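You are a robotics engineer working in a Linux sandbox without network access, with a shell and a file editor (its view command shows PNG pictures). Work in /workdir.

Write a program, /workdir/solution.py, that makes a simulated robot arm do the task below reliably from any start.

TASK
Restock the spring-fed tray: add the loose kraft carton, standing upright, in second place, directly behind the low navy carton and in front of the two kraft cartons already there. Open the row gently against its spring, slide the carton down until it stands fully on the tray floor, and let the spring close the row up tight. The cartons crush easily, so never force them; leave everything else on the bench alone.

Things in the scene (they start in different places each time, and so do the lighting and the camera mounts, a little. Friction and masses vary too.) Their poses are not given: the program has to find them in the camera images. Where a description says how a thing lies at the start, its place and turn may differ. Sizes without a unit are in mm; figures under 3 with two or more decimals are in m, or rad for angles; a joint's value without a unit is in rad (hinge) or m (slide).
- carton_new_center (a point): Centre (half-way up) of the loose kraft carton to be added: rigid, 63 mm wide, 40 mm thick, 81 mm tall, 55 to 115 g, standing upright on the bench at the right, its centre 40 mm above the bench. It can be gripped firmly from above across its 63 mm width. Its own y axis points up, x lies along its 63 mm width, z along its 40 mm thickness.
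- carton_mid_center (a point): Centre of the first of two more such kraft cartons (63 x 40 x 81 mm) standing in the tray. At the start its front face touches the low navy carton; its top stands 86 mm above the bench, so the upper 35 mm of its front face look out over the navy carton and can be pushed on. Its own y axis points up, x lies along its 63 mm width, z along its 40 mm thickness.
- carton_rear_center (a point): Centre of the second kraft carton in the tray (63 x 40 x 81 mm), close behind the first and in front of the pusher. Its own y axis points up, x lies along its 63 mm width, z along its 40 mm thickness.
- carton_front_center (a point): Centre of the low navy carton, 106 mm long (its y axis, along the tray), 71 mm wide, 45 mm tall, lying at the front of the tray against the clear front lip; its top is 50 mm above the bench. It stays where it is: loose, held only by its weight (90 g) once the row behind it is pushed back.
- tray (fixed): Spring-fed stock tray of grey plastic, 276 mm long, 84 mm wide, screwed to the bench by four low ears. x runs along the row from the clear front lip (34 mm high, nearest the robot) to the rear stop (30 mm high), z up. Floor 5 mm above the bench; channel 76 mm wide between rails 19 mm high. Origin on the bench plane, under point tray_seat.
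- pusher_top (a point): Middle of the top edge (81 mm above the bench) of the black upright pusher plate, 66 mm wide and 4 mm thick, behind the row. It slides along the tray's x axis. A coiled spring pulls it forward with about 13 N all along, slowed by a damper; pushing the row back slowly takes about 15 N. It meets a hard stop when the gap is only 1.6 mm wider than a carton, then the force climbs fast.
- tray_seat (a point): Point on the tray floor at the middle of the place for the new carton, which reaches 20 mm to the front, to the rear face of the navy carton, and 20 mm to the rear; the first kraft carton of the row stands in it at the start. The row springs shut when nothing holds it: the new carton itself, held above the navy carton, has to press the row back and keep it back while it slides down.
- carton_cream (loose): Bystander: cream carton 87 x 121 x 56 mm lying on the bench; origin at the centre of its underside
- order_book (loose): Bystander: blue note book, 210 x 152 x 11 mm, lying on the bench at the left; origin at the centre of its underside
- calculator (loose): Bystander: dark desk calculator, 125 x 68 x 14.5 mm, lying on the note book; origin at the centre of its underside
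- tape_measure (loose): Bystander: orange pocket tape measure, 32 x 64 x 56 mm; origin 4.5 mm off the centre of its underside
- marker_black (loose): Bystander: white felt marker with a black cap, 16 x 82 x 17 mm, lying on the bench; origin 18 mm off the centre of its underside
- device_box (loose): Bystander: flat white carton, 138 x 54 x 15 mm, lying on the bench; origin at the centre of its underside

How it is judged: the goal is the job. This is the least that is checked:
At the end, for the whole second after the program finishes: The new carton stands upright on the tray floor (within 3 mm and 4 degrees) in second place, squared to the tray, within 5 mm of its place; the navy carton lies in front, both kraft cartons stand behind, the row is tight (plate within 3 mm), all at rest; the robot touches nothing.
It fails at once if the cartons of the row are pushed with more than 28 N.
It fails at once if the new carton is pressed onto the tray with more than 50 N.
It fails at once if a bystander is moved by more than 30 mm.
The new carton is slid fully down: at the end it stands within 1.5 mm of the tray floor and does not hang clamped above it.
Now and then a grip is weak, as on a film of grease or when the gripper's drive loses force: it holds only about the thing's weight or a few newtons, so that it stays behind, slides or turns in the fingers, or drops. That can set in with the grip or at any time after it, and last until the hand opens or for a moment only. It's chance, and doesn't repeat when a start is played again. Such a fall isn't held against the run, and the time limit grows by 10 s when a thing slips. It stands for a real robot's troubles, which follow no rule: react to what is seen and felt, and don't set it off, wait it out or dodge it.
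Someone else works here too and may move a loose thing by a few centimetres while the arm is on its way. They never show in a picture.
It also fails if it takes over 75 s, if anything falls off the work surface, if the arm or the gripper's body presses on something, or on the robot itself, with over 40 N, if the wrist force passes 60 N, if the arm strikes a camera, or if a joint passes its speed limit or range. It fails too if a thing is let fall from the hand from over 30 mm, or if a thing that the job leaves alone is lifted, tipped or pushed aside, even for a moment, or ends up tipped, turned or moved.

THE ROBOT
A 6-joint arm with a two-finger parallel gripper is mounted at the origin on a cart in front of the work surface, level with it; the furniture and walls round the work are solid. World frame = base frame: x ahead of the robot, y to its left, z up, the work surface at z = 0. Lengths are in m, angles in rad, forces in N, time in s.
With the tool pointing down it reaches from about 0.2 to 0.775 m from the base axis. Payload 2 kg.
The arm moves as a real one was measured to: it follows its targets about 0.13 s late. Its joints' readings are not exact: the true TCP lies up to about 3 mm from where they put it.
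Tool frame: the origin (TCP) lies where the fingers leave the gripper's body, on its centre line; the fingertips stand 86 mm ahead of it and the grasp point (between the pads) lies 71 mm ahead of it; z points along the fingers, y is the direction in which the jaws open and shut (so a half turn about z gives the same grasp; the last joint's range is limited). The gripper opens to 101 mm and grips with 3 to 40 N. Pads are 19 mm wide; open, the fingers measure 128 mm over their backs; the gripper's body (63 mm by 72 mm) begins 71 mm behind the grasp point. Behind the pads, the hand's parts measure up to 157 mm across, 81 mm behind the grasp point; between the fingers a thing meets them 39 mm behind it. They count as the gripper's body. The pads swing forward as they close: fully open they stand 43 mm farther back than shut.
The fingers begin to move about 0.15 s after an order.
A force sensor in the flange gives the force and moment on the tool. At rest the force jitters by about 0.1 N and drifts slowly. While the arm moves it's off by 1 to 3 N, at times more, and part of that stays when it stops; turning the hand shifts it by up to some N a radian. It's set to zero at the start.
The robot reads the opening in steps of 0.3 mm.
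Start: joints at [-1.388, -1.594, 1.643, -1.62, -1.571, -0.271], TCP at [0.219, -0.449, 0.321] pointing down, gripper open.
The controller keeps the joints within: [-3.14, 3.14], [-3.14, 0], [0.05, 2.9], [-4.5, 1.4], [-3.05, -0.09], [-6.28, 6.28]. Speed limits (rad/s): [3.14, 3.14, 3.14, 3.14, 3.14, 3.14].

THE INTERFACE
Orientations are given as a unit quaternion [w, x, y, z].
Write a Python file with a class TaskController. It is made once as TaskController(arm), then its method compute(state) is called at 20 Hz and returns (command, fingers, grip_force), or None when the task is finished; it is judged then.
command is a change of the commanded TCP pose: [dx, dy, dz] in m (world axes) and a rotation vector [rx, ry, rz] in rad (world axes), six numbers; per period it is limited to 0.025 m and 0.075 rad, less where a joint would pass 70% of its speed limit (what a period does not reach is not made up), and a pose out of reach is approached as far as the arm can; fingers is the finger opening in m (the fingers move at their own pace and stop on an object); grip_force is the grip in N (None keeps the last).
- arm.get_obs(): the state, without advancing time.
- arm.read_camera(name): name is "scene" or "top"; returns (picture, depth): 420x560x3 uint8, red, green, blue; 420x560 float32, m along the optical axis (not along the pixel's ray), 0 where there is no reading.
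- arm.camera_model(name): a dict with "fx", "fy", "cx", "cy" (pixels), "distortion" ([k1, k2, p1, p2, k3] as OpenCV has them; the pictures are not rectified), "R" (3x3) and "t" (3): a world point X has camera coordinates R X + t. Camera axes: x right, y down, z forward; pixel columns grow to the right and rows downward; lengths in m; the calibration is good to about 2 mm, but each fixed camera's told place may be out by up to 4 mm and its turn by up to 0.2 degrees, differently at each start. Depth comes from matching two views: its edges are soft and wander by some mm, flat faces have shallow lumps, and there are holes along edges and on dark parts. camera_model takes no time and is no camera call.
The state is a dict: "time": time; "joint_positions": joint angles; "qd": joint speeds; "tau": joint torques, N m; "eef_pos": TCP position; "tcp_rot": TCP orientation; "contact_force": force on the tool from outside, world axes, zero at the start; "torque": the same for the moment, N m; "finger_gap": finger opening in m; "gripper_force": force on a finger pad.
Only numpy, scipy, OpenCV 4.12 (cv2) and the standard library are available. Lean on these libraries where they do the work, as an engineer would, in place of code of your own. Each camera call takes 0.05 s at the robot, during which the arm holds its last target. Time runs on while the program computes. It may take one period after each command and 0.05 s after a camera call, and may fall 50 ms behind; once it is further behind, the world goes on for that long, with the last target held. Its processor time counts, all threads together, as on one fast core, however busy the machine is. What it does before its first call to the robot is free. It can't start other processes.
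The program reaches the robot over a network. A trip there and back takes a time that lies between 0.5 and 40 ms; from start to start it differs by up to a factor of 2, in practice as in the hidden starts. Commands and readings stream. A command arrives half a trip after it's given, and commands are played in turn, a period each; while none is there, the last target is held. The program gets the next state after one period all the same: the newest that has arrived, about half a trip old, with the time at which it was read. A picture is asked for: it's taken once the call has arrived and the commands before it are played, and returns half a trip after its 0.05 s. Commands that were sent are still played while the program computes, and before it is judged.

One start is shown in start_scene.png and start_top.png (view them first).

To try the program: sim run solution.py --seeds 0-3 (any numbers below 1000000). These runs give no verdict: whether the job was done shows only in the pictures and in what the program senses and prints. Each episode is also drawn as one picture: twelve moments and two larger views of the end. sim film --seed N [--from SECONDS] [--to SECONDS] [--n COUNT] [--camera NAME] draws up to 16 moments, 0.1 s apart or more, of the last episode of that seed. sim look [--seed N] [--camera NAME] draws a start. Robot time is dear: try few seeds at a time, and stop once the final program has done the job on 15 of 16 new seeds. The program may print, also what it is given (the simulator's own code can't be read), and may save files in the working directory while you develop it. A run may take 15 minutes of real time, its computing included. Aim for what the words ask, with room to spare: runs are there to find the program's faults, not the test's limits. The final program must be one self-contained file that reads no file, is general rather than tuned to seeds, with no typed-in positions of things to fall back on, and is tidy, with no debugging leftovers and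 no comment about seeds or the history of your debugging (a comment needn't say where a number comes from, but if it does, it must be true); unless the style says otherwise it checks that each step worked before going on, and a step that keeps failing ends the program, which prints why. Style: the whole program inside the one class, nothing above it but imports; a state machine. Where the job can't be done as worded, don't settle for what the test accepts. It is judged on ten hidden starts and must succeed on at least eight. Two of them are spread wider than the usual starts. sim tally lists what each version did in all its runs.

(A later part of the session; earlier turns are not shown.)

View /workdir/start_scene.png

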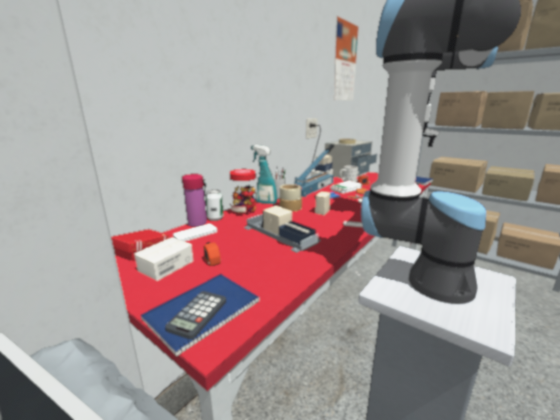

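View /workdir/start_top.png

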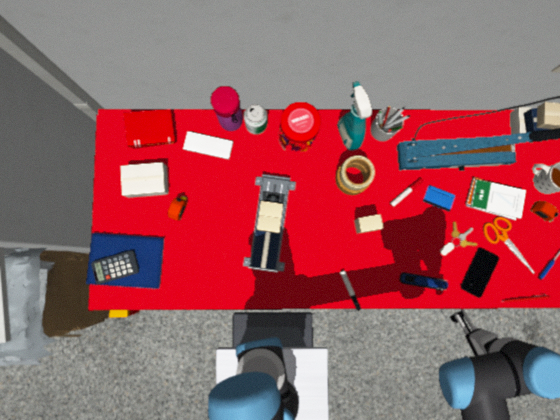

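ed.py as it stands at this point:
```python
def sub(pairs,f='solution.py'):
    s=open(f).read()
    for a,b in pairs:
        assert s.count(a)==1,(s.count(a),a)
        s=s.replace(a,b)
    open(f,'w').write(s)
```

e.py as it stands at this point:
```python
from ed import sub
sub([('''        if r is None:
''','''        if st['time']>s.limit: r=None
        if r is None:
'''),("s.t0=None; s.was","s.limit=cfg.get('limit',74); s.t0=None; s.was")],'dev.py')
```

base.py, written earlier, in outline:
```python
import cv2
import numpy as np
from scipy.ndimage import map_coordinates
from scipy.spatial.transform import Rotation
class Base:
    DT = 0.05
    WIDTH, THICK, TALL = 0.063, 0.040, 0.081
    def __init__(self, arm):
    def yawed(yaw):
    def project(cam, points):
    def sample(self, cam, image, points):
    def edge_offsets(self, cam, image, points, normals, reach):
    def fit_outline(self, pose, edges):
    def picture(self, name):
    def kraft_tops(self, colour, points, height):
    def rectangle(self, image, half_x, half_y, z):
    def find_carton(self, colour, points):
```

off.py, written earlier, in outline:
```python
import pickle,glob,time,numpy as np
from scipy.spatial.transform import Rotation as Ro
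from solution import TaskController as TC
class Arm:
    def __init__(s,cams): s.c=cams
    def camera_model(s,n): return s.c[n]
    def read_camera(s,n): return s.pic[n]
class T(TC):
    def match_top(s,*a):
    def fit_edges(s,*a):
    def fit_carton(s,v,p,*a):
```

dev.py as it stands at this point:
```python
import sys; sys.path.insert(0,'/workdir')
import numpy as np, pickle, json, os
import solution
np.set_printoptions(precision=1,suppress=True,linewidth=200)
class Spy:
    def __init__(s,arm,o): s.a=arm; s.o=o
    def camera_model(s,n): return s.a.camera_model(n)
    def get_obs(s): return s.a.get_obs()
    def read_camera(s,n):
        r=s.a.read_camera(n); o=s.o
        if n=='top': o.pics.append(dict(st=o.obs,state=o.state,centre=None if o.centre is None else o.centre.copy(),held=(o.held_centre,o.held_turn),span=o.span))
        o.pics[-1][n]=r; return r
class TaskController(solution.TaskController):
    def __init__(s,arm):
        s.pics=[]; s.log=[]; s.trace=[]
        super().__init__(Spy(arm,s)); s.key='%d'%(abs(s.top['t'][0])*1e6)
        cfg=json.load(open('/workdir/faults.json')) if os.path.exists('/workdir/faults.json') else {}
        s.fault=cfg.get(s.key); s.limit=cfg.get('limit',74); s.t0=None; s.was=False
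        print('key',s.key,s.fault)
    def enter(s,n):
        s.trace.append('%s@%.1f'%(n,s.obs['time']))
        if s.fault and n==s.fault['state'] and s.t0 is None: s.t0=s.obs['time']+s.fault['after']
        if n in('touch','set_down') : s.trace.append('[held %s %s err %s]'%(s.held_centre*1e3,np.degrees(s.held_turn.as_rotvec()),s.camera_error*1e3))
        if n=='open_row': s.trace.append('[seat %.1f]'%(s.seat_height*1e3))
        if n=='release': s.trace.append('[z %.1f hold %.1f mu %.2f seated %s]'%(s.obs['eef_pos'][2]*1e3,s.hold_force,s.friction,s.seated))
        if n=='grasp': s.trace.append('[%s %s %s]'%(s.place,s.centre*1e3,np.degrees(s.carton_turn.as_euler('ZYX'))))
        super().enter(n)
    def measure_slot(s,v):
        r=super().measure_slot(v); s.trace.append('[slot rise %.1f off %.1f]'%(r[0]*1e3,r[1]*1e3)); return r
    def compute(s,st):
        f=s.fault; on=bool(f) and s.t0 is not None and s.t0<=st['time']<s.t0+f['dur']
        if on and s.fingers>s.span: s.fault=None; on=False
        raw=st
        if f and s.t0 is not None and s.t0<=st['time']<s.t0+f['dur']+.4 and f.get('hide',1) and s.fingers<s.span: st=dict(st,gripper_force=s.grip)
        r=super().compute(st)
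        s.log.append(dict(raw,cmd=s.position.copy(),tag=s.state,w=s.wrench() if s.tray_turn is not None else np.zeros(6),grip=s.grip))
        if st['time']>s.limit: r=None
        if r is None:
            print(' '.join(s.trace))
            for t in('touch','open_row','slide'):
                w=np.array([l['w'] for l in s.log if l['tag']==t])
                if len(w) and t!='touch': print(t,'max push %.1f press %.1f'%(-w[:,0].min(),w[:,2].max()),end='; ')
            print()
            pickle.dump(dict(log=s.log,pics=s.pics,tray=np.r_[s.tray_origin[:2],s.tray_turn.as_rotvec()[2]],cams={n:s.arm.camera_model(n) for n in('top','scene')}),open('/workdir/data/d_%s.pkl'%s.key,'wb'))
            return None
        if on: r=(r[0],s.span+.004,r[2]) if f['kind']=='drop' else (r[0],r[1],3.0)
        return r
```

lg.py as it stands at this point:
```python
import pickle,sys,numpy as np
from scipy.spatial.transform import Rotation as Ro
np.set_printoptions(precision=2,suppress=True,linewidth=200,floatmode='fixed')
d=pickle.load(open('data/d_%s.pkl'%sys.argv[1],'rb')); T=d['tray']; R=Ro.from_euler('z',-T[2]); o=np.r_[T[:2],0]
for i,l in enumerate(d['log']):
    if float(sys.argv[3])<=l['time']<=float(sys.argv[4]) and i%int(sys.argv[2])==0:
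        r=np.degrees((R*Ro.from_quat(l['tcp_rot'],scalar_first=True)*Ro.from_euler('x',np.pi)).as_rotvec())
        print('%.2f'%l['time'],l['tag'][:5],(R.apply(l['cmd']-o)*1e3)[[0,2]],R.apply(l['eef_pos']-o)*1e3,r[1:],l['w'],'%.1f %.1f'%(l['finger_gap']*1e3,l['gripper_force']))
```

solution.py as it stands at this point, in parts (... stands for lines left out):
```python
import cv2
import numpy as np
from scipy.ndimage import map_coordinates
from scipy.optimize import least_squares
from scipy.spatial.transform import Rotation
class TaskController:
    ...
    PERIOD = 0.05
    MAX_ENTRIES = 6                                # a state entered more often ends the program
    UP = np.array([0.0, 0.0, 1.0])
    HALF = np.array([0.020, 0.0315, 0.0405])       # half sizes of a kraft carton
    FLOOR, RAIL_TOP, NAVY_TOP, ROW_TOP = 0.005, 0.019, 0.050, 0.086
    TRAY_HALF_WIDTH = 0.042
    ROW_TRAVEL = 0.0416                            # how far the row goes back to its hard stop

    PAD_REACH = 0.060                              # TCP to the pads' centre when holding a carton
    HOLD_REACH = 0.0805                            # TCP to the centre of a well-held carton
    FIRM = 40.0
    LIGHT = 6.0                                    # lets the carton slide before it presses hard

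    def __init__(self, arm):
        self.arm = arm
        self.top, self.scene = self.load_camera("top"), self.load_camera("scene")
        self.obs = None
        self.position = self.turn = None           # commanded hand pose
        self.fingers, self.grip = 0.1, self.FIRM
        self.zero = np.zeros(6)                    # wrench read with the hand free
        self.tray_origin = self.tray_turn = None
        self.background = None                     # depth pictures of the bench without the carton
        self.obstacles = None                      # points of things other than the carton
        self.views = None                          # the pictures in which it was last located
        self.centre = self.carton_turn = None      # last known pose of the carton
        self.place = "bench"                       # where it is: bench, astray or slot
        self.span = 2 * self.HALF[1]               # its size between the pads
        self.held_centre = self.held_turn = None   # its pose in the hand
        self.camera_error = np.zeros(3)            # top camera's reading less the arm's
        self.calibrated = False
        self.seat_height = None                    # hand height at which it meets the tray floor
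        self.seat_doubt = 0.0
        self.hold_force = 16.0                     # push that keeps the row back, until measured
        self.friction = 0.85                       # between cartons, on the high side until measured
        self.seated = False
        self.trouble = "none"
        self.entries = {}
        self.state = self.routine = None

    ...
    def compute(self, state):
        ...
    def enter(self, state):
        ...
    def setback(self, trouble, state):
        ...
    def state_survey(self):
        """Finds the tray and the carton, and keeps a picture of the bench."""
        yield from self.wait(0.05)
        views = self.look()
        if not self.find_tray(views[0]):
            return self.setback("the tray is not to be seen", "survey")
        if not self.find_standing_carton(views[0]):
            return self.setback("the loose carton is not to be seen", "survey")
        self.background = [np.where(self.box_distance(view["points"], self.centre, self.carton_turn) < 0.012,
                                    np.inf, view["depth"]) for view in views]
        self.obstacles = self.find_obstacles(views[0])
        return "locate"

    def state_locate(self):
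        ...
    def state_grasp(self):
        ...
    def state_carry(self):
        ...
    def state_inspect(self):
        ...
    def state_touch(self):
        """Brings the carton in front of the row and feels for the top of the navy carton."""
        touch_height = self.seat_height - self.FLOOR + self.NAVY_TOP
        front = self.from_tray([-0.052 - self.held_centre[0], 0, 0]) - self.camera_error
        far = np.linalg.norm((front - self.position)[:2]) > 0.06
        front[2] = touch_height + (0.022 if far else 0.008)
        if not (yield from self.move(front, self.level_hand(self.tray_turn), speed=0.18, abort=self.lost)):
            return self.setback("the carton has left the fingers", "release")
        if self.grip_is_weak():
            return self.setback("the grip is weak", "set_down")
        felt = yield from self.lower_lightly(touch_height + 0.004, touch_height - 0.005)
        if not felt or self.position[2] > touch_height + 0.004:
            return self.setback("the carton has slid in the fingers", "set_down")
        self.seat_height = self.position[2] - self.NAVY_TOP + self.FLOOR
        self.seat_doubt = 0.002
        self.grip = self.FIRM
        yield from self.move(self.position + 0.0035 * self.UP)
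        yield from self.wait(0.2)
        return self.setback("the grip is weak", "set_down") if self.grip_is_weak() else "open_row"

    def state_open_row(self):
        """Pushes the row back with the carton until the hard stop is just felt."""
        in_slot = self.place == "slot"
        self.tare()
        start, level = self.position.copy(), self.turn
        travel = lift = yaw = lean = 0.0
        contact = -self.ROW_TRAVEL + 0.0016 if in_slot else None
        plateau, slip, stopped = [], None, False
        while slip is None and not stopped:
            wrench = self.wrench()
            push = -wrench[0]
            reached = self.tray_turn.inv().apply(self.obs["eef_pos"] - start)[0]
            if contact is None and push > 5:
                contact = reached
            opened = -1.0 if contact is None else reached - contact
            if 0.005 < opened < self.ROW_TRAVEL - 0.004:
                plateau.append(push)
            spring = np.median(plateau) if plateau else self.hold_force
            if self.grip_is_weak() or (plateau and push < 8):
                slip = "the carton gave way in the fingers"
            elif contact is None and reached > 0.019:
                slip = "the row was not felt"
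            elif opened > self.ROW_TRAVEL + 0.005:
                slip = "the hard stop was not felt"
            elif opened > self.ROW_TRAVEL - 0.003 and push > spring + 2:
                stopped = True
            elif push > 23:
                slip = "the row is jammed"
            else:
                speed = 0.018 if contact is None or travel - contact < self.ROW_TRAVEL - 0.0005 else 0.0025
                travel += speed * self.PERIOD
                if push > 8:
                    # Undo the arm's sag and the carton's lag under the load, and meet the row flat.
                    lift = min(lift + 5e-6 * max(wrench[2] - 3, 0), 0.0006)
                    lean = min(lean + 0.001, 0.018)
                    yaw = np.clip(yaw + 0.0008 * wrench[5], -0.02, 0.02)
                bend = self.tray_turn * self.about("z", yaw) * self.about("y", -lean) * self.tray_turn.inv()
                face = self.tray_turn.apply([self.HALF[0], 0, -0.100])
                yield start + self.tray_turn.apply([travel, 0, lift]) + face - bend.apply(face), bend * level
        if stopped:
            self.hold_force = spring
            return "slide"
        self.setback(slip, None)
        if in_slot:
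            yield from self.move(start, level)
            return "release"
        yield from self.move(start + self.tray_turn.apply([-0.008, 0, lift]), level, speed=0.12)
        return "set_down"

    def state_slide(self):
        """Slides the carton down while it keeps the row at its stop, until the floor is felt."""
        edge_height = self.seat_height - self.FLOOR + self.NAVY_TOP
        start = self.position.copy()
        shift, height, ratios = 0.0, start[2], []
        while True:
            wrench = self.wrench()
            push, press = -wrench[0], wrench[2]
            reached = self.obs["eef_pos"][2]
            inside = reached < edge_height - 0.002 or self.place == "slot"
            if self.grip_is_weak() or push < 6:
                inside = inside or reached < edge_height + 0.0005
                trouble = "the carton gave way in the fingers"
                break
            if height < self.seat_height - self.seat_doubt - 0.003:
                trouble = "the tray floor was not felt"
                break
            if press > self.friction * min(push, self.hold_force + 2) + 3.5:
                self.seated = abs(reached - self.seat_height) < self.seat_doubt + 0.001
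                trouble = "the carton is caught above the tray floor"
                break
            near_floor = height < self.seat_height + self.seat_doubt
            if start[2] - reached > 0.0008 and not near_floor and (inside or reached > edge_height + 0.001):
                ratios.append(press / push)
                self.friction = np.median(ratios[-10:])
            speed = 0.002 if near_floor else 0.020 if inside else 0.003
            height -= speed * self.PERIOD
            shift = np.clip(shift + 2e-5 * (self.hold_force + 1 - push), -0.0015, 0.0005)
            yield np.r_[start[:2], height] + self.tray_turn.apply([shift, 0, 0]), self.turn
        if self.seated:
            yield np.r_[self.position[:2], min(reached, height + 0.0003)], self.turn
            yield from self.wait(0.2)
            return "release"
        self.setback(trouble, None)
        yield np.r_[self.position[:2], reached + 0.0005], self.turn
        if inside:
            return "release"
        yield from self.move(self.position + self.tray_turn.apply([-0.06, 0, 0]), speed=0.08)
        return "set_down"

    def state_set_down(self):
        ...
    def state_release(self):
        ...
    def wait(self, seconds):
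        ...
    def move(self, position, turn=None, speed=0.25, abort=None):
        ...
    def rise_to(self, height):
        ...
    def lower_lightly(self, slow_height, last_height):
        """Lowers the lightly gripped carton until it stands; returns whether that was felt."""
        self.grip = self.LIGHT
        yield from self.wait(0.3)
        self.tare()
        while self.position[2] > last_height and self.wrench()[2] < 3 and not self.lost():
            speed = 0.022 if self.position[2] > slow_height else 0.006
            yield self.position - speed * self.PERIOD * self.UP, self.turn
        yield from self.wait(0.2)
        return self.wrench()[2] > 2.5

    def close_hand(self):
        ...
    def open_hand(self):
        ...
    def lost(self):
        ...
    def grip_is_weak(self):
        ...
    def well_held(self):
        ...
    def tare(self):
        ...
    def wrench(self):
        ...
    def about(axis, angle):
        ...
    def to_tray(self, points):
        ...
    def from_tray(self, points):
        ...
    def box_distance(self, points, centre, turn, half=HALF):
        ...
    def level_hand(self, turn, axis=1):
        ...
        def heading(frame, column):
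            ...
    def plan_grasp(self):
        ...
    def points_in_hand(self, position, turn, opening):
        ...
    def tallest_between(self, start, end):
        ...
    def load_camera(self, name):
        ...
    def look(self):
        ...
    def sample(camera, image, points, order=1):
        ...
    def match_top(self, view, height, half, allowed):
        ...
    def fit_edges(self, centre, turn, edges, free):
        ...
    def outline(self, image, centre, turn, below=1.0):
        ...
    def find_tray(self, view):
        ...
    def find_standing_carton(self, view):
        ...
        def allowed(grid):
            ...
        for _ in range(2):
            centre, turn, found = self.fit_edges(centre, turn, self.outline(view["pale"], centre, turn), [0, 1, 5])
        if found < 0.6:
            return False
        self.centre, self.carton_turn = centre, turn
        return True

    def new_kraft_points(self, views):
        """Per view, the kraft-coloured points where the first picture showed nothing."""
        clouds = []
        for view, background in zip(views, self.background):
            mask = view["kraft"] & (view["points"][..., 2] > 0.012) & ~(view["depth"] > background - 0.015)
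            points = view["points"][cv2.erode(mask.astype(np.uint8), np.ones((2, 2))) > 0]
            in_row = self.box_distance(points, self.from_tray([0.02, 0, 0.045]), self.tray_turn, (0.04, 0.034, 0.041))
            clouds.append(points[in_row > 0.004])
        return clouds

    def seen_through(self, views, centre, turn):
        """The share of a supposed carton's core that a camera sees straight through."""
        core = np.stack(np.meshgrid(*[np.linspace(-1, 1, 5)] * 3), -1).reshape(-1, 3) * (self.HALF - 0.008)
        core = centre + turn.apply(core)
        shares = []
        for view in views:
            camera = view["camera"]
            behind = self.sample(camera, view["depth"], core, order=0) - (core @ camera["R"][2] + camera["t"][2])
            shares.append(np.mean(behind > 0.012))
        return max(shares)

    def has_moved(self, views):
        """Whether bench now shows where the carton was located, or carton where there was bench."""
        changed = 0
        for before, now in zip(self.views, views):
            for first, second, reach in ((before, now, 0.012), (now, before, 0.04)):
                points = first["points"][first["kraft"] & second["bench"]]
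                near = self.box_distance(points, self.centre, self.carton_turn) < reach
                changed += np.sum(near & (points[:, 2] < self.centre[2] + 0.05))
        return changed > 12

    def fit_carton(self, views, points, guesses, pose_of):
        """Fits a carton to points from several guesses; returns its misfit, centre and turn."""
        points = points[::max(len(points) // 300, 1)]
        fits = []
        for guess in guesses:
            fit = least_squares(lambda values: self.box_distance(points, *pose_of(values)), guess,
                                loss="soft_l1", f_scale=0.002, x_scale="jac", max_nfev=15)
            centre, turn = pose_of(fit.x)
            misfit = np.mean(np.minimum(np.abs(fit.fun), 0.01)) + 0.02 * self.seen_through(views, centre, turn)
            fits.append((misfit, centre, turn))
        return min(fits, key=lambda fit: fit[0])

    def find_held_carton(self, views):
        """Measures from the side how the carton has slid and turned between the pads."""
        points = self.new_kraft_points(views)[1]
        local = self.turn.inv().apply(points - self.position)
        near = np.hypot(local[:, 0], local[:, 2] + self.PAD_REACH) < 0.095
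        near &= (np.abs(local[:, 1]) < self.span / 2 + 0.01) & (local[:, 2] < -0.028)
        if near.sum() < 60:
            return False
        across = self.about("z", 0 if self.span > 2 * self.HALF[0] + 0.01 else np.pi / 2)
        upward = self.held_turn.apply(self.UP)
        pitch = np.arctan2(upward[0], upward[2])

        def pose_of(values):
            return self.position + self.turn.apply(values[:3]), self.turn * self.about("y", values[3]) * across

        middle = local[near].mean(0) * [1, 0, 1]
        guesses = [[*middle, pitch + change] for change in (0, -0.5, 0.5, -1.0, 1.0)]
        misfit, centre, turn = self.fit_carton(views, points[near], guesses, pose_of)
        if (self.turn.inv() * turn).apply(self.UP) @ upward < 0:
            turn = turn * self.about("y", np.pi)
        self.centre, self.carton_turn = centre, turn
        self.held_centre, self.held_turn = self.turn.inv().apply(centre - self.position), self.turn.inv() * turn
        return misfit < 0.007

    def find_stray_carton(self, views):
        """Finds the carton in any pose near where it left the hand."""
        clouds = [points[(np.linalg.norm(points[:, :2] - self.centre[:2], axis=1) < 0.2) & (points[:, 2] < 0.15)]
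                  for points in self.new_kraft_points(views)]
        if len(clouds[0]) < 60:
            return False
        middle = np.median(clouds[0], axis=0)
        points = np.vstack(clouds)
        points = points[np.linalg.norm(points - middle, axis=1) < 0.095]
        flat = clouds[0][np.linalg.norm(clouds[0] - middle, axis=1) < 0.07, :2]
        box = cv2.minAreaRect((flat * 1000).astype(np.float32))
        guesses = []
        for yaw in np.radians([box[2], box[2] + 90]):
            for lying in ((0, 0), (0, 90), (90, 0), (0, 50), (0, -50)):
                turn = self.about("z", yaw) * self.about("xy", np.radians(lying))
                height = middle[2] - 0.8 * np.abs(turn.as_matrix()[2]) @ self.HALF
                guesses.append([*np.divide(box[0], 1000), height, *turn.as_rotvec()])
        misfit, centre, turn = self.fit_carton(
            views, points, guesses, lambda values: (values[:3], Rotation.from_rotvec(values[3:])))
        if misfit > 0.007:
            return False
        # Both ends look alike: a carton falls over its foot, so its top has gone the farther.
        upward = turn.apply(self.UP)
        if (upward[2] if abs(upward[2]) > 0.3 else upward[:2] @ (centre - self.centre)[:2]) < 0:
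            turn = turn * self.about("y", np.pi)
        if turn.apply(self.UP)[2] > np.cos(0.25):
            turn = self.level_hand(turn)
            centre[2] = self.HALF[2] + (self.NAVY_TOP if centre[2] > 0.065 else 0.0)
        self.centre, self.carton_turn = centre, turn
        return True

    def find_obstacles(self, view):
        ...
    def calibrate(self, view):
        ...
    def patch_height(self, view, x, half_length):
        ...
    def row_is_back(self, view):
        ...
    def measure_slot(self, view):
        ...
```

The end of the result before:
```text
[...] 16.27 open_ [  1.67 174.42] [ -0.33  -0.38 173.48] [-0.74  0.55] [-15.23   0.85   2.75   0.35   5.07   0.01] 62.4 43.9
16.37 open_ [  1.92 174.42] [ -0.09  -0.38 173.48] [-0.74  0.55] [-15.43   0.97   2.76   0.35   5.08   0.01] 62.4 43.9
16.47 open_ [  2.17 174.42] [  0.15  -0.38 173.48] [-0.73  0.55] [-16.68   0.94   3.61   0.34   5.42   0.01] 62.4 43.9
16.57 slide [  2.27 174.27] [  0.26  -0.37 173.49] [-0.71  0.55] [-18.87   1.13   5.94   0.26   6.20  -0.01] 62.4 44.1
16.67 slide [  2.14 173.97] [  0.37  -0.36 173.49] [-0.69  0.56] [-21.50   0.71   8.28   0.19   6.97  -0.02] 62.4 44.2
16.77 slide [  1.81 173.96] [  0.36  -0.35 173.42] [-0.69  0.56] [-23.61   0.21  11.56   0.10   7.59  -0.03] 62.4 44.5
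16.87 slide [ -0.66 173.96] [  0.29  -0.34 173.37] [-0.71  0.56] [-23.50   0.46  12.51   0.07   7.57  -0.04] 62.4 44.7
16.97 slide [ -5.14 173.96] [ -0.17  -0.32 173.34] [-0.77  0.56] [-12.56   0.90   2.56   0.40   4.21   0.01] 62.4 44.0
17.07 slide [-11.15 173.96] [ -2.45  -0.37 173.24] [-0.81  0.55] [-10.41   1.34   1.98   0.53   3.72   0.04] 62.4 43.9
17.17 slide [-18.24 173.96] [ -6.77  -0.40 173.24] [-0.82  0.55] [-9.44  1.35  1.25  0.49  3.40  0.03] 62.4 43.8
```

```bash
cd /workdir; cat > e.py <<'E'
from ed import sub
sub([
('LIGHT = 6.0','LIGHT = 4.0'),
('else 0.006\n','else 0.005\n'),
('push > spring + 2:','push > spring + 1.5:'),
('0.0005 else 0.0025','0.0005 else 0.002'),
('''        shift, height, ratios = 0.0, start[2], []''','''        first_height = self.obs["eef_pos"][2]
        shift, height, ratios = -0.0004, start[2], []'''),
('''            if start[2] - reached > 0.0008 and not near_floor and (inside or reached > edge_height + 0.001):
                ratios.append(press / push)
                self.friction = np.median(ratios[-10:])
''','''            if first_height - reached > 0.0008 and not near_floor and (inside or reached > edge_height + 0.001):
                ratios.append(press / push)
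            if len(ratios) >= 4:
                self.friction = np.median(ratios[-10:])
'''),
('''        first_height = self.obs["eef_pos"][2]
''','''        first_height = self.obs["eef_pos"][2]
        self.friction = 0.85
'''),
])
s=open('solution.py').read()
s=s.replace('''        self.friction = 0.85                       # between cartons, on the high side until measured\n''','').replace('''        self.friction = 0.85\n''','''        friction = 0.9                             # on the high side until it has been measured\n''').replace('self.friction','friction')
open('solution.py','w').write(s)
sub([(' mu %.2f',''),('s.friction,','')],'dev.py')
E
python3 e.py; echo '{}' > faults.json; sim run dev.py --seeds 0-5
```

```text
seed 0: ran (26.03 s, 0.33 s of it while the program computed)
  peaks (forces smoothed over 0.04 s; joint_speed as a share of its limit): {'wrist_N': 30.57, 'joint_speed': 0.48}
  printed:
    key 1731 None
    Done: the carton stands in second place and the row is closed.
    survey@0.0 locate@0.0 grasp@2.0 [bench [ 487.9 -390.3   40.5] [61.8  0.   0. ]] carry@5.1 inspect@8.1 touch@8.4 [held [  2.6  -3.6 -80.6] [-0.  -1.3  0. ] err [0.1 0.2 0. ]] open_row@12.1 [seat 125.6] slide@17.1 release@21.8 [z 126.3 hold 16.4 seated True] locate@23.3 [slot rise 2.9 off -0.1] done@24.6
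    open_row max push 17.5 press 8.2; slide max push 22.9 press 21.3; 
seed 1: ran (41.78 s, 0.57 s of it while the program computed)
  peaks (forces smoothed over 0.04 s; joint_speed as a share of its limit): {'wrist_N': 28.59, 'joint_speed': 0.33}
  printed:
    key 6390 None
    8.0 s, inspect: the carton is not straight in the fingers
    17.0 s, carry: the carton has left the fingers
    Done: the carton stands in second place and the row is closed.
    survey@0.0 locate@0.0 grasp@2.0 [bench [ 425.5 -367.8   40.5] [-6.1  0.   0. ]] carry@5.1 inspect@7.7 set_down@8.0 [held [  8.1   3.9 -74.7] [-0.   7.6  0. ] err [0. 0. 0.]] release@10.6 [z 169.7 hold 16.0 seated False] locate@11.7 grasp@12.9 [astray [419.6  68.   90.5] [15.7  0.   0. ]] carry@16.5 release@17.0 [z 208.5 hold 16.0 seated False] locate@18.1 grasp@19.4 [astray [417.5  71.1  90.5] [13.  0.  0.]] carry@22.9 inspect@24.2 touch@24.5 [held [ -0.5   4.3 -78.4] [0.  0.2 0. ] err [-1.5  5.6 -0. ]] open_row@28.1 [seat 125.3] slide@32.9 release@37.6 [z 126.1 hold 16.3 seated True] locate@39.0 [slot rise 0.0 off -1.0] done@40.4
    open_row max push 17.4 press 9.7; slide max push 21.8 press 20.4; 
seed 2: ran (26.06 s, 0.33 s of it while the program computed)
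  peaks (forces smoothed over 0.04 s; joint_speed as a share of its limit): {'wrist_N': 31.8, 'joint_speed': 0.25}; upsets: ['carton_new was moved 19 mm at 1.8 s']
  printed:
    key 6728 None
    Done: the carton stands in second place and the row is closed.
    survey@0.0 locate@0.0 grasp@2.6 [bench [ 498.7 -278.5   40.5] [21.7  0.   0. ]] carry@5.7 inspect@8.5 touch@8.8 [held [  1.2   6.4 -80.5] [-0.  -3.9 -0. ] err [0.2 1.  0. ]] open_row@12.4 [seat 125.8] slide@17.2 release@21.9 [z 126.5 hold 16.1 seated True] locate@23.3 [slot rise 0.0 off 1.3] done@24.6
    open_row max push 16.9 press 8.6; slide max push 22.8 press 23.2; 
seed 3: ran (25.03 s, 0.33 s of it while the program computed)
  peaks (forces smoothed over 0.04 s; joint_speed as a share of its limit): {'wrist_N': 28.7, 'joint_speed': 0.48}; upsets: ['carton_new was moved 25 mm at 1.1 s']
  printed:
    key 774 None
    Done: the carton stands in second place and the row is closed.
    survey@0.0 locate@0.0 grasp@2.0 [bench [ 500.4 -235.7   40.5] [-70.8   0.    0. ]] carry@5.1 inspect@7.5 touch@7.8 [held [ -4.8  -2.3 -77.2] [ 0.  -6.7  0. ] err [ 0.2 -3.3 -0. ]] open_row@11.5 [seat 125.8] slide@16.1 release@20.9 [z 126.5 hold 15.7 seated True] locate@22.3 [slot rise 2.3 off -2.4] done@23.6
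    open_row max push 17.9 press 13.1; slide max push 21.1 press 21.2; 
seed 4: ran (24.92 s, 0.23 s of it while the program computed)
  peaks (forces smoothed over 0.04 s; joint_speed as a share of its limit): {'wrist_N': 32.03, 'joint_speed': 0.29}
  printed:
    key 1734 None
    Done: the carton stands in second place and the row is closed.
    survey@0.0 locate@0.0 grasp@2.2 [bench [ 560.4 -179.9   40.5] [-67.1   0.    0. ]] carry@5.3 inspect@7.5 touch@7.8 [held [ -4.1  -3.8 -79.2] [-0.  1. -0.] err [ 0.   0.2 -0. ]] open_row@11.4 [seat 125.8] slide@16.1 release@20.8 [z 126.5 hold 15.7 seated True] locate@22.2 [slot rise 0.0 off -0.4] done@23.5
    open_row max push 16.8 press 8.0; slide max push 23.0 press 22.9; 
seed 5: ran (27.81 s, 0.15 s of it while the program computed)
  peaks (forces smoothed over 0.04 s; joint_speed as a share of its limit): {'wrist_N': 32.91, 'joint_speed': 0.3}
  printed:
    key 1858 None
    Done: the carton stands in second place and the row is closed.
    survey@0.0 locate@0.0 grasp@2.8 [bench [ 440.2 -403.7   40.5] [33.7  0.   0. ]] carry@5.8 inspect@9.7 touch@10.0 [held [  2.5  -2.5 -80.6] [ 0.  -0.7  0. ] err [ 0.   0.3 -0. ]] open_row@13.7 [seat 125.8] slide@19.3 release@23.7 [z 126.7 hold 16.0 seated True] locate@25.1 [slot rise 0.0 off -0.0] done@26.4
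    open_row max push 17.2 press 9.1; slide max push 25.0 press 24.3; 
seed 0 drawn, picture: /workdir/pics/film_21_0.png
seed 1 drawn, picture: /workdir/pics/film_21_1.png
seed 2 drawn, picture: /workdir/pics/film_21_2.png
seed 3 drawn, picture: /workdir/pics/film_21_3.png
seed 4 drawn, picture: /workdir/pics/film_21_4.png
seed 5 drawn, picture: /workdir/pics/film_21_5.png
6 run
```

```bash
cd /workdir; python3 lg.py 1858 2 17.5 20.5; python3 lg.py 1858 1 22.9 24.2;  python3 lg.py 6390 2 15.8 17.2; cat > v5.py <<'E'
import pickle,numpy as np,cv2,sys
from base import Base
rows=[]
for k in sys.argv[2:]:
  d=pickle.load(open('data/d_%s.pkl'%k,'rb')); r=[]
  ps=[p for p in d['pics'] if p['state'] in sys.argv[1].split(',')]
  ps=[ps[0],ps[-1]] if sys.argv[1]=='inspect,locate' and 0 else ps
  for p in ps:
    if p['state']=='locate' and p['st']['time']<4: continue
    X=p['st']['eef_pos']-[0,0,.07] if p['state'] in('inspect','set_down') else p['centre']
    col=[]
    for cam in('top','scene'):
        u,v=Base.project(d['cams'][cam],X).astype(int)
        c=cv2.resize(p[cam][0][v-40:v+40,u-40:u+40,::-1],None,fx=4,fy=4,interpolation=cv2.INTER_CUBIC); cv2.putText(c,'%s %s %.1f'%(k,p['state'],p['st']['time']),(3,15),0,.5,(255,255,255)); col.append(c)
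    rows.append(np.vstack(col))
while len(rows)%6: rows.append(rows[0]*0)
cv2.imwrite('a.png',np.vstack([np.hstack(rows[i:i+6]) for i in range(0,len(rows),6)]))
E
python3 v5.py inspect,set_down,locate 6390 774 6728
```

View /workdir/a.png

```text
17.57 open_ [ -1.23 174.52] [ -3.01   0.10 173.71] [-0.76 -1.15] [-15.30  -1.53   3.85  -0.67   4.99  -0.43] 62.9 41.9
17.67 open_ [ -1.03 174.52] [ -2.81   0.10 173.71] [-0.76 -1.15] [-15.36  -1.47   4.10  -0.66   4.98  -0.42] 62.9 41.9
17.77 open_ [ -0.83 174.52] [ -2.61   0.10 173.71] [-0.76 -1.15] [-15.19  -1.39   3.84  -0.66   4.98  -0.43] 62.9 41.9
17.87 open_ [ -0.63 174.52] [ -2.41   0.10 173.71] [-0.76 -1.15] [-15.28  -1.43   3.64  -0.66   4.98  -0.43] 62.9 41.9
17.97 open_ [ -0.43 174.52] [ -2.21   0.10 173.71] [-0.76 -1.15] [-15.19  -1.44   3.65  -0.66   4.97  -0.43] 62.9 41.9
18.07 open_ [ -0.23 174.52] [ -2.01   0.10 173.71] [-0.76 -1.15] [-14.92  -1.68   3.94  -0.67   4.98  -0.43] 62.9 41.9
18.17 open_ [ -0.03 174.52] [ -1.81   0.10 173.71] [-0.76 -1.15] [-15.28  -1.84   3.85  -0.67   4.98  -0.43] 62.9 41.9
18.27 open_ [  0.17 174.52] [ -1.61   0.10 173.71] [-0.76 -1.15] [-15.18  -1.65   3.87  -0.68   4.98  -0.43] 62.9 41.9
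18.37 open_ [  0.37 174.52] [ -1.41   0.10 173.71] [-0.76 -1.15] [-15.38  -1.59   4.28  -0.66   4.99  -0.42] 62.9 41.9
18.47 open_ [  0.57 174.52] [ -1.22   0.10 173.71] [-0.76 -1.15] [-15.08  -1.28   3.92  -0.65   4.99  -0.43] 62.9 41.9
18.57 open_ [  0.77 174.52] [ -1.01   0.10 173.71] [-0.76 -1.15] [-15.06  -1.36   4.17  -0.66   4.99  -0.43] 62.9 41.9
18.67 open_ [  0.97 174.52] [ -0.82   0.10 173.71] [-0.76 -1.15] [-15.33  -1.57   4.04  -0.65   5.00  -0.42] 62.9 41.9
18.77 open_ [  1.17 174.52] [ -0.61   0.10 173.71] [-0.76 -1.15] [-15.48  -1.43   4.43  -0.66   4.99  -0.43] 62.9 41.9
18.87 open_ [  1.37 174.52] [ -0.41   0.10 173.71] [-0.76 -1.15] [-14.95  -1.62   4.09  -0.66   5.00  -0.43] 62.9 41.9
18.97 open_ [  1.57 174.52] [ -0.27   0.10 173.71] [-0.75 -1.15] [-16.59  -1.52   5.42  -0.73   5.45  -0.48] 62.9 41.8
19.07 open_ [  1.77 174.52] [ -0.13   0.11 173.72] [-0.75 -1.15] [-12.59  -0.44   3.22  -0.32   4.12  -0.34] 62.9 42.4
19.17 open_ [  1.97 174.52] [  0.18   0.17 173.75] [-0.76 -1.14] [-16.16  -1.17   5.18  -0.49   5.24  -0.42] 62.9 41.5
19.27 slide [  1.66 174.37] [  0.29   0.17 173.75] [-0.75 -1.14] [-17.55  -1.15   6.54  -0.56   5.72  -0.47] 62.9 41.5
19.37 slide [  1.62 174.07] [  0.34   0.18 173.74] [-0.74 -1.14] [-18.08  -1.24   7.70  -0.60   5.95  -0.49] 62.9 41.5
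19.47 slide [  1.57 173.77] [  0.21   0.21 173.63] [-0.76 -1.14] [-18.26  -0.91   8.79  -0.62   5.92  -0.49] 62.9 41.6
19.57 slide [  1.51 173.47] [  0.14   0.21 173.44] [-0.77 -1.14] [-18.61  -1.02  10.46  -0.63   6.07  -0.50] 62.9 41.7
19.67 slide [  1.51 173.17] [  0.11   0.22 173.15] [-0.77 -1.14] [-17.19  -0.85   8.61  -0.55   5.74  -0.49] 62.9 41.6
19.77 slide [  1.51 172.87] [  0.07   0.22 172.86] [-0.77 -1.14] [-16.48  -0.63   8.00  -0.47   5.49  -0.49] 62.9 41.6
19.87 slide [  1.48 172.57] [  0.06   0.22 172.55] [-0.77 -1.14] [-18.02  -1.02  10.47  -0.55   5.93  -0.51] 62.9 41.7
19.97 slide [  1.47 172.27] [  0.05   0.22 172.25] [-0.77 -1.14] [-17.98  -0.99   9.83  -0.54   5.87  -0.50] 62.9 41.7
20.07 slide [  1.47 171.97] [  0.04   0.22 171.96] [-0.78 -1.14] [-17.64  -0.95   9.05  -0.53   5.77  -0.49] 62.9 41.6
20.17 slide [  1.45 171.67] [  0.03   0.22 171.66] [-0.78 -1.14] [-17.18  -0.95   8.83  -0.49   5.69  -0.49] 62.9 41.6
20.27 slide [  1.44 171.37] [  0.01   0.22 171.35] [-0.78 -1.14] [-16.88  -0.93   8.28  -0.48   5.55  -0.48] 62.9 41.6
20.37 slide [  1.43 171.07] [ -0.00   0.22 171.05] [-0.78 -1.14] [-16.89  -0.84   8.12  -0.47   5.50  -0.47] 62.9 41.6
20.47 slide [  1.41 170.77] [ -0.01   0.22 170.75] [-0.78 -1.14] [-17.65  -0.81   8.89  -0.51   5.72  -0.48] 62.9 41.7
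22.92 slide [  0.81 132.82] [ -0.65   0.25 135.93] [-0.76 -1.14] [-17.79  -0.44   8.41  -0.33   5.57  -0.52] 62.9 41.5
22.97 slide [  0.80 131.82] [ -0.66   0.26 134.93] [-0.76 -1.14] [-17.75  -0.39   8.28  -0.30   5.56  -0.52] 62.9 41.5
23.02 slide [  0.79 130.82] [ -0.68   0.26 133.93] [-0.76 -1.14] [-17.35  -0.38   8.08  -0.30   5.54  -0.51] 62.9 41.5
23.07 slide [  0.79 129.82] [ -0.69   0.26 132.93] [-0.76 -1.14] [-17.33  -0.61   7.80  -0.31   5.52  -0.51] 62.9 41.5
23.12 slide [  0.78 128.82] [ -0.70   0.26 131.93] [-0.76 -1.14] [-17.66  -0.49   8.43  -0.29   5.53  -0.51] 62.9 41.5
23.17 slide [  0.77 127.82] [ -0.71   0.26 130.93] [-0.77 -1.14] [-17.60  -0.83   8.14  -0.30   5.51  -0.52] 62.9 41.5
23.22 slide [  0.75 126.82] [ -0.72   0.26 129.93] [-0.77 -1.14] [-17.70  -0.38   8.61  -0.28   5.49  -0.51] 62.9 41.5
23.27 slide [  0.74 126.72] [ -0.73   0.27 128.93] [-0.77 -1.14] [-17.80  -0.40   8.44  -0.25   5.50  -0.51] 62.9 41.5
23.32 slide [  0.72 126.62] [ -0.74   0.26 127.93] [-0.77 -1.14] [-17.87  -0.08   8.22  -0.26   5.48  -0.50] 62.9 41.5
23.37 slide [  0.72 126.52] [ -0.76   0.27 127.05] [-0.76 -1.14] [-17.25  -0.53   8.21  -0.24   5.36  -0.49] 62.9 41.5
23.42 slide [  0.72 126.71] [ -0.71   0.27 126.71] [-0.78 -1.14] [-23.11  -1.45  21.41  -0.70   7.18  -0.56] 62.9 42.2
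23.47 slide [  0.72 126.71] [ -0.71   0.28 126.67] [-0.80 -1.14] [-24.36  -1.92  24.06  -0.86   7.65  -0.57] 62.9 42.4
23.52 slide [  0.72 126.71] [ -0.71   0.29 126.67] [-0.81 -1.14] [-24.97  -1.96  24.27  -0.92   7.74  -0.60] 62.9 42.4
23.57 slide [  0.72 126.71] [ -0.72   0.29 126.68] [-0.82 -1.14] [-24.47  -2.03  23.77  -0.91   7.64  -0.58] 62.9 42.4
23.62 slide [  0.72 126.71] [ -0.72   0.29 126.68] [-0.82 -1.14] [-24.25  -2.08  23.12  -0.90   7.60  -0.59] 62.9 42.4
23.67 relea [  0.72 126.71] [ -0.72   0.29 126.68] [-0.82 -1.14] [-24.42  -2.19  23.05  -0.90   7.59  -0.59] 62.9 42.4
23.72 relea [  0.72 126.71] [ -0.72   0.29 126.69] [-0.82 -1.14] [-24.34  -2.24  23.06  -0.89   7.59  -0.57] 62.9 42.4
23.77 relea [  0.72 126.71] [ -0.72   0.29 126.69] [-0.82 -1.14] [-24.17  -2.07  23.13  -0.89   7.59  -0.58] 62.9 42.4
23.82 relea [  0.72 126.71] [ -0.72   0.29 126.69] [-0.82 -1.14] [-24.52  -1.93  23.13  -0.90   7.59  -0.58] 62.9 42.4
23.87 relea [  0.72 126.71] [ -0.07   0.30 126.73] [-0.94 -1.13] [-1.38  0.04  1.40  0.01  0.19  0.01] 65.8 0.0
23.92 relea [  0.72 126.71] [  0.61   0.22 126.84] [-1.04 -1.14] [-0.41  0.47  1.84  0.04  0.06  0.00] 72.2 0.0
23.97 relea [  0.72 126.71] [  0.70   0.18 126.78] [-1.04 -1.14] [-0.52  0.24  1.62  0.03  0.08  0.01] 78.0 0.0
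24.02 relea [  0.72 126.71] [  0.71   0.16 126.74] [-1.04 -1.14] [-0.48  0.17  1.30  0.03  0.08  0.01] 78.9 0.0
24.07 relea [  0.72 126.71] [  0.71   0.15 126.72] [-1.03 -1.15] [-0.62  0.15  1.06  0.04  0.08  0.01] 78.9 0.0
24.12 relea [  0.72 126.71] [  0.72   0.15 126.71] [-1.03 -1.15] [-0.49  0.19  1.20  0.03  0.08  0.01] 78.9 0.0
24.17 relea [  0.70 127.79] [  0.72   0.15 126.71] [-1.03 -1.15] [-0.62  0.35  1.27  0.04  0.09  0.01] 78.9 0.0
15.86 grasp [-70.13 171.00] [-70.16   4.10 172.39] [0.01 0.18] [-0.46  0.23  0.21 -0.05  0.02  0.01] 87.0 0.0
15.96 grasp [-70.13 171.00] [-70.16   4.10 171.29] [0.01 0.18] [-0.41  0.13  0.59 -0.05 -0.00  0.01] 87.0 0.0
16.06 grasp [-70.13 171.00] [-70.14   4.09 171.05] [0.00 0.18] [-0.26 -0.17  0.38 -0.06  0.01  0.01] 87.0 0.0
16.16 grasp [-70.13 171.00] [-70.13   4.08 171.01] [0.00 0.18] [-0.29 -0.07  0.42 -0.05  0.01  0.00] 87.0 0.0
16.26 grasp [-70.13 171.00] [-70.12   4.08 171.01] [-0.00  0.18] [-0.35 -0.14  0.48 -0.06 -0.01  0.01] 78.0 0.0
16.36 grasp [-70.13 171.00] [-70.05   3.91 171.11] [-0.02  0.17] [-0.48 -3.46  1.35 -0.77  0.02  0.01] 65.2 0.3
16.46 carry [-70.13 172.19] [-69.98   3.89 171.41] [-0.04  0.18] [-2.86 -0.91  8.47 -0.14  0.82  0.02] 62.6 40.3
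16.56 carry [-70.13 180.17] [-70.04   3.92 171.51] [-0.03  0.17] [ 0.51  0.05 -0.09 -0.04 -0.21 -0.00] 62.4 43.8
16.66 carry [-70.13 192.23] [-70.28   4.13 174.11] [0.04 0.18] [-0.19 -0.23 -0.89 -0.15  0.04  0.00] 63.2 4.4
16.76 carry [-70.13 204.28] [-70.20   4.10 182.29] [0.04 0.18] [ 0.19 -0.20 -0.99 -0.06  0.01  0.01] 63.2 2.9
16.86 carry [-70.13 212.26] [-70.07   4.05 193.64] [0.01 0.18] [ 0.53  0.02 -1.10 -0.08  0.02  0.01] 63.2 3.2
16.96 carry [-70.58 213.42] [-69.98   4.04 204.50] [-0.01  0.18] [ 0.24 -0.52  0.98 -0.10  0.01  0.01] 61.5 0.0
17.06 relea [-70.58 213.42] [-70.00   3.77 211.08] [-0.09  0.18] [ 0.11  0.00  0.30 -0.02  0.00  0.01] 45.5 0.0
17.16 relea [-70.58 213.42] [-70.40   3.05 212.94] [-0.24  0.18] [ 0.18  0.30  0.14 -0.06  0.03  0.02] 44.9 0.0
```

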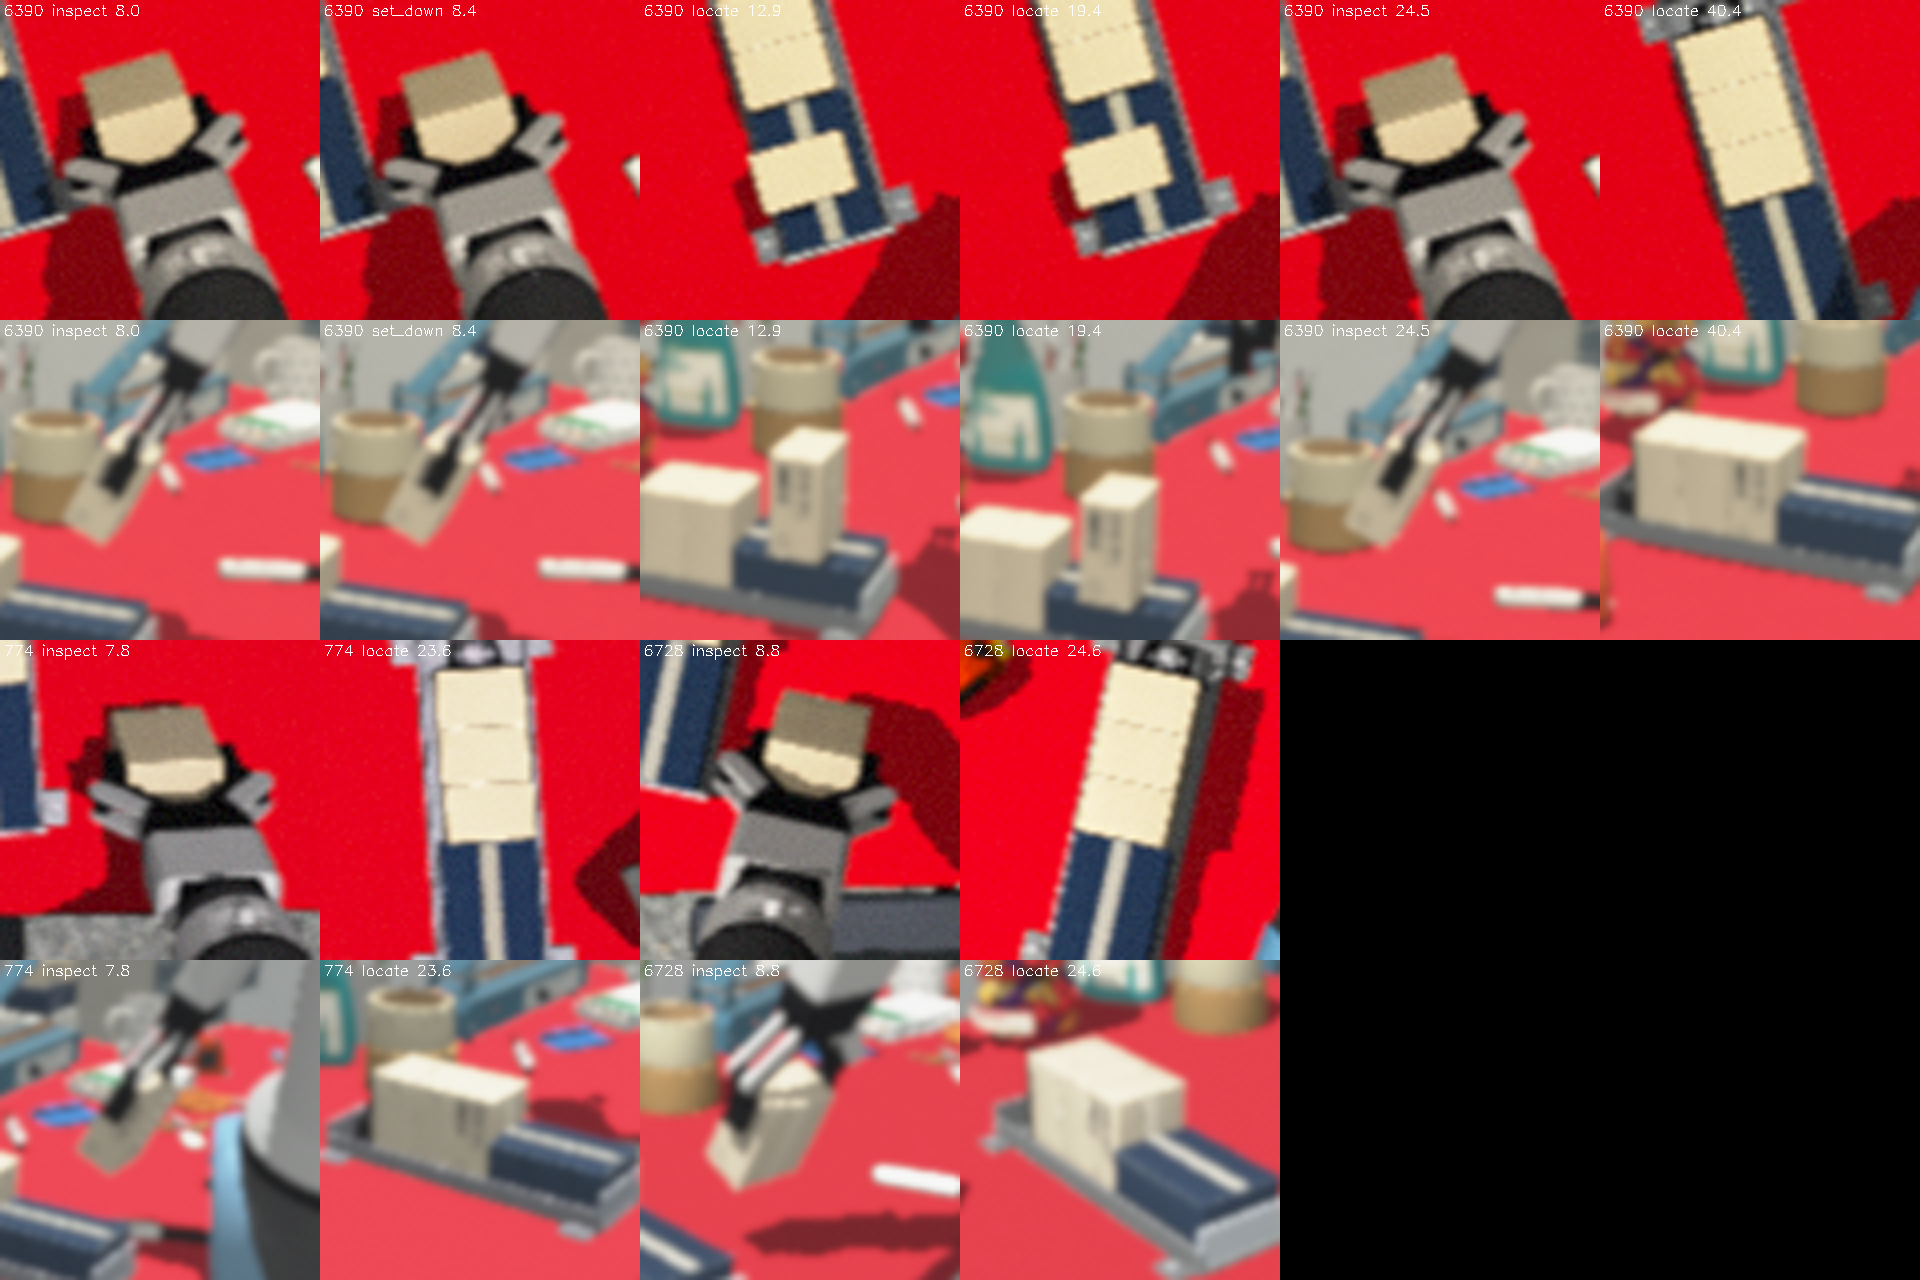

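```bash
cd /workdir; cat > e.py <<'E'
from ed import sub
s=open('solution.py').read()
a=s.index('    def seen_through'); b=s.index('    def has_moved'); s=s[:a]+s[b:]
a=s.index('    def fit_carton'); b=s.index('    def find_held_carton')
s=s[:a]+'''    def fit_carton(self, views, points, guesses, pose_of):
        """Fits a carton that has the points on its faces and covers none of the background.

        pose_of turns a guess into a pose. Returns the best fit's misfit, centre and turn."""
        points = points[::max(len(points) // 200, 1)]
        frame = np.stack(np.meshgrid(*[np.linspace(-1, 1, 5)] * 3), -1).reshape(-1, 3)
        frame = frame[(np.abs(frame) == 1).sum(1) >= 2] * self.HALF
        overlaps = []
        for view in views:
            camera = view["camera"]
            empty = ~view["kraft"] & (view["bench"] | self.unchanged(view))
            pixel = np.linalg.norm(points.mean(0) - camera["eye"]) / camera["fx"]
            overlaps.append((camera, pixel * cv2.distanceTransform(empty.astype(np.uint8), cv2.DIST_L2, 3)))

        def misses(values):
            centre, turn = pose_of(values)
            edges = centre + turn.apply(frame)
            return np.concatenate([self.box_distance(points, centre, turn)]
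                                  + [3 * self.sample(camera, overlap, edges) for camera, overlap in overlaps])

        fits = [least_squares(misses, guess, loss="soft_l1", f_scale=0.002, x_scale="jac", max_nfev=15)
                for guess in guesses]
        best = min(fits, key=lambda fit: fit.cost)
        return np.mean(np.minimum(np.abs(best.fun), 0.01)), *pose_of(best.x)

'''+s[b:]
open('solution.py','w').write(s)
sub([
('''    def new_kraft_points(self, views):
        """Per view, the kraft-coloured points where the first picture showed nothing."""
        clouds = []
        for view, background in zip(views, self.background):
            mask = view["kraft"] & (view["points"][..., 2] > 0.012) & ~(view["depth"] > background - 0.015)
            points = view["points"][cv2.erode(mask.astype(np.uint8), np.ones((2, 2))) > 0]
            in_row = self.box_distance(points, self.from_tray([0.02, 0, 0.045]), self.tray_turn, (0.04, 0.034, 0.041))
            clouds.append(points[in_row > 0.004])
        return clouds
''','''    def unchanged(self, view):
        """The pixels in which nothing has come in front of what the survey saw."""
        return view["depth"] > self.background[view["camera"]["name"]] - 0.015

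    def new_kraft_points(self, view):
        """The kraft-coloured points that are neither background nor part of the row."""
        points = view["points"][view["kraft"] & (view["points"][..., 2] > 0.012) & ~self.unchanged(view)]
        row = self.from_tray([0.02, 0, 0.045]), self.tray_turn, (0.04, 0.034, 0.041)
        return points[self.box_distance(points, *row) > 0.004]
'''),
('''        self.background = [np.where(self.box_distance(view["points"], self.centre, self.carton_turn) < 0.012,
                                    np.inf, view["depth"]) for view in views]
''','''        for view in views:
            carton = self.box_distance(view["points"], self.centre, self.carton_turn) < 0.012
            self.background[view["camera"]["name"]] = np.where(carton, np.inf, view["depth"])
'''),
('self.background = None ','self.background = {}   '),
('self.new_kraft_points(views)[1]','self.new_kraft_points(views[1])'),
('self.fit_carton(views, points[near]','self.fit_carton(views[1:], points[near]'),
('for points in self.new_kraft_points(views)]','for points in map(self.new_kraft_points, views)]'),
('''min(lean + 0.001, 0.018)
                    yaw = np.clip(yaw + 0.0008 * wrench[5], -0.02, 0.02)''','''min(lean + 0.001, 0.018)
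                    yaw = np.clip(yaw + 0.002 * wrench[5], -0.07, 0.07)'''),
('push > spring + 1.5:','push > spring + 1.2:'),
('-0.0004, start[2], []','-0.0005, start[2], []'),
('''        self.seat_height = self.position[2] - self.NAVY_TOP + self.FLOOR
''','''        self.seat_height = self.obs["eef_pos"][2] - self.NAVY_TOP + self.FLOOR
'''),
('''            speed = 0.002 if near_floor else 0.020 if inside else 0.003
            height -= speed * self.PERIOD
            shift = np.clip(shift + 2e-5 * (self.hold_force + 1 - push), -0.0015, 0.0005)
''','''            speed = min(0.020, 0.003 + 3 * max(edge_height - 0.002 - reached, 0),
                        0.0015 + 5 * max(height - self.seat_height - self.seat_doubt, 0))
            height -= speed * self.PERIOD
            # Once the carton is in, the row's own friction helps to keep it back.
            wanted = self.hold_force - (2.5 if inside else 0.0)
            shift = np.clip(shift + 2e-5 * (wanted - push), -0.0018, 0.0005)
'''),
('self.seat_doubt = 0.002','self.seat_doubt = 0.0015'),
('''            yield np.r_[self.position[:2], min(reached, height + 0.0003)], self.turn
''','''            yield np.r_[self.position[:2], min(reached, height + 0.0002)], self.turn
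'''),
])
E
python3 e.py
cat > off2.py <<'E'
from off import *
import sys
def boot(k):
    d=pickle.load(open('data/d_%s.pkl'%k,'rb')); a=Arm(d['cams']); b=T(a); a.pic=d['pics'][0]; sethand(b,a.pic['st'])
    try:
        g=b.state_survey()
        while 1: next(g)
    except StopIteration as e: print()
    return d,a,b
if __name__=='__main__':
  for k,true in (('1731',.1),('6390',4.6),('6728',2.3),('774',-5.7),('1734',-.2),('1858',.3)):
    d,a,b=boot(k)
    for p in d['pics']:
        if p['state'] in('inspect','set_down'):
            a.pic=p; sethand(b,p['st']); b.held_turn=Ro.identity(); v=b.look(); t=time.time()
            print(k,b.find_held_carton(v),b.held_centre*1e3,yaw(b.held_turn)[1].round(1),'%.2f'%(time.time()-t)); res=[]
            G=v[0]['green']
            for im in (v[0]['pale'],G,np.minimum(G,70),np.minimum(G,100),G/(.3*v[0]['red']+G+30)):
                v[0]['pale']=im; b.calibrate(v[0]); res.append(b.camera_error[1]*1e3-true)
            print('   resid',np.round(res,1))
        if p['state']=='locate' and 5<p['st']['time']<20:
            a.pic=p; b.centre=p['centre']; v=b.look(); t=time.time(); print('stray',b.find_stray_carton(v),b.centre,yaw(b.carton_turn),time.time()-t)
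E
python3 off2.py | grep -v match | sed 's/found [0-9.]*//g'
```

```text
 n 413 misfit 0.00221731 True [ -3.7419  -3.9606 -80.2711] -0.8 0.06
        resid [ 0.2 -0.1  1.2  0.4  1.2]
 n 195 misfit 0.00236390 True [  7.5415   4.0845 -77.6902] 4.7 0.09
        resid [ 0.7 -0.2  1.4  0.7  1.5]
 n 164 misfit 0.00246390 True [ 10.1878   3.904  -75.2297] 1.3 0.08
        resid [ 0.8 -0.2  1.4  0.7  1.6]
 n 804 misfit 0.0019stray True [0.4195 0.0684 0.0905] [ 0.      0.     19.4772] 0.2583749294281006
 n 801 misfit 0.0016stray True [0.4189 0.0708 0.0905] [ 0.      0.     17.3326] 0.2604351043701172
 n 212 misfit 0.00196390 True [  4.0317   4.1889 -79.7159] 0.1 0.08
        resid [ 0.9 -0.1  1.6  0.9  1.7]
 n 443 misfit 0.00186728 True [ -7.804    6.2988 -80.58  ] -4.1 0.06
        resid [-1.3 -0.5 -1.1 -0.7 -1.2]
 n 214 misfit 0.0028774 True [ -1.2816  -2.3079 -77.0653] -4.4 0.05
        resid [ 2.4 -1.1  0.1  0.2  0.7]
 n 400 misfit 0.00211734 True [  5.1102  -3.3333 -79.0744] -1.0 0.07
        resid [ 0.4 -0.   1.5  0.8  1.3]
 n 398 misfit 0.00211858 True [  6.4723  -1.7639 -79.9884] -2.4 0.07
        resid [ 0.   0.4 -1.  -0.5 -1. ]
```

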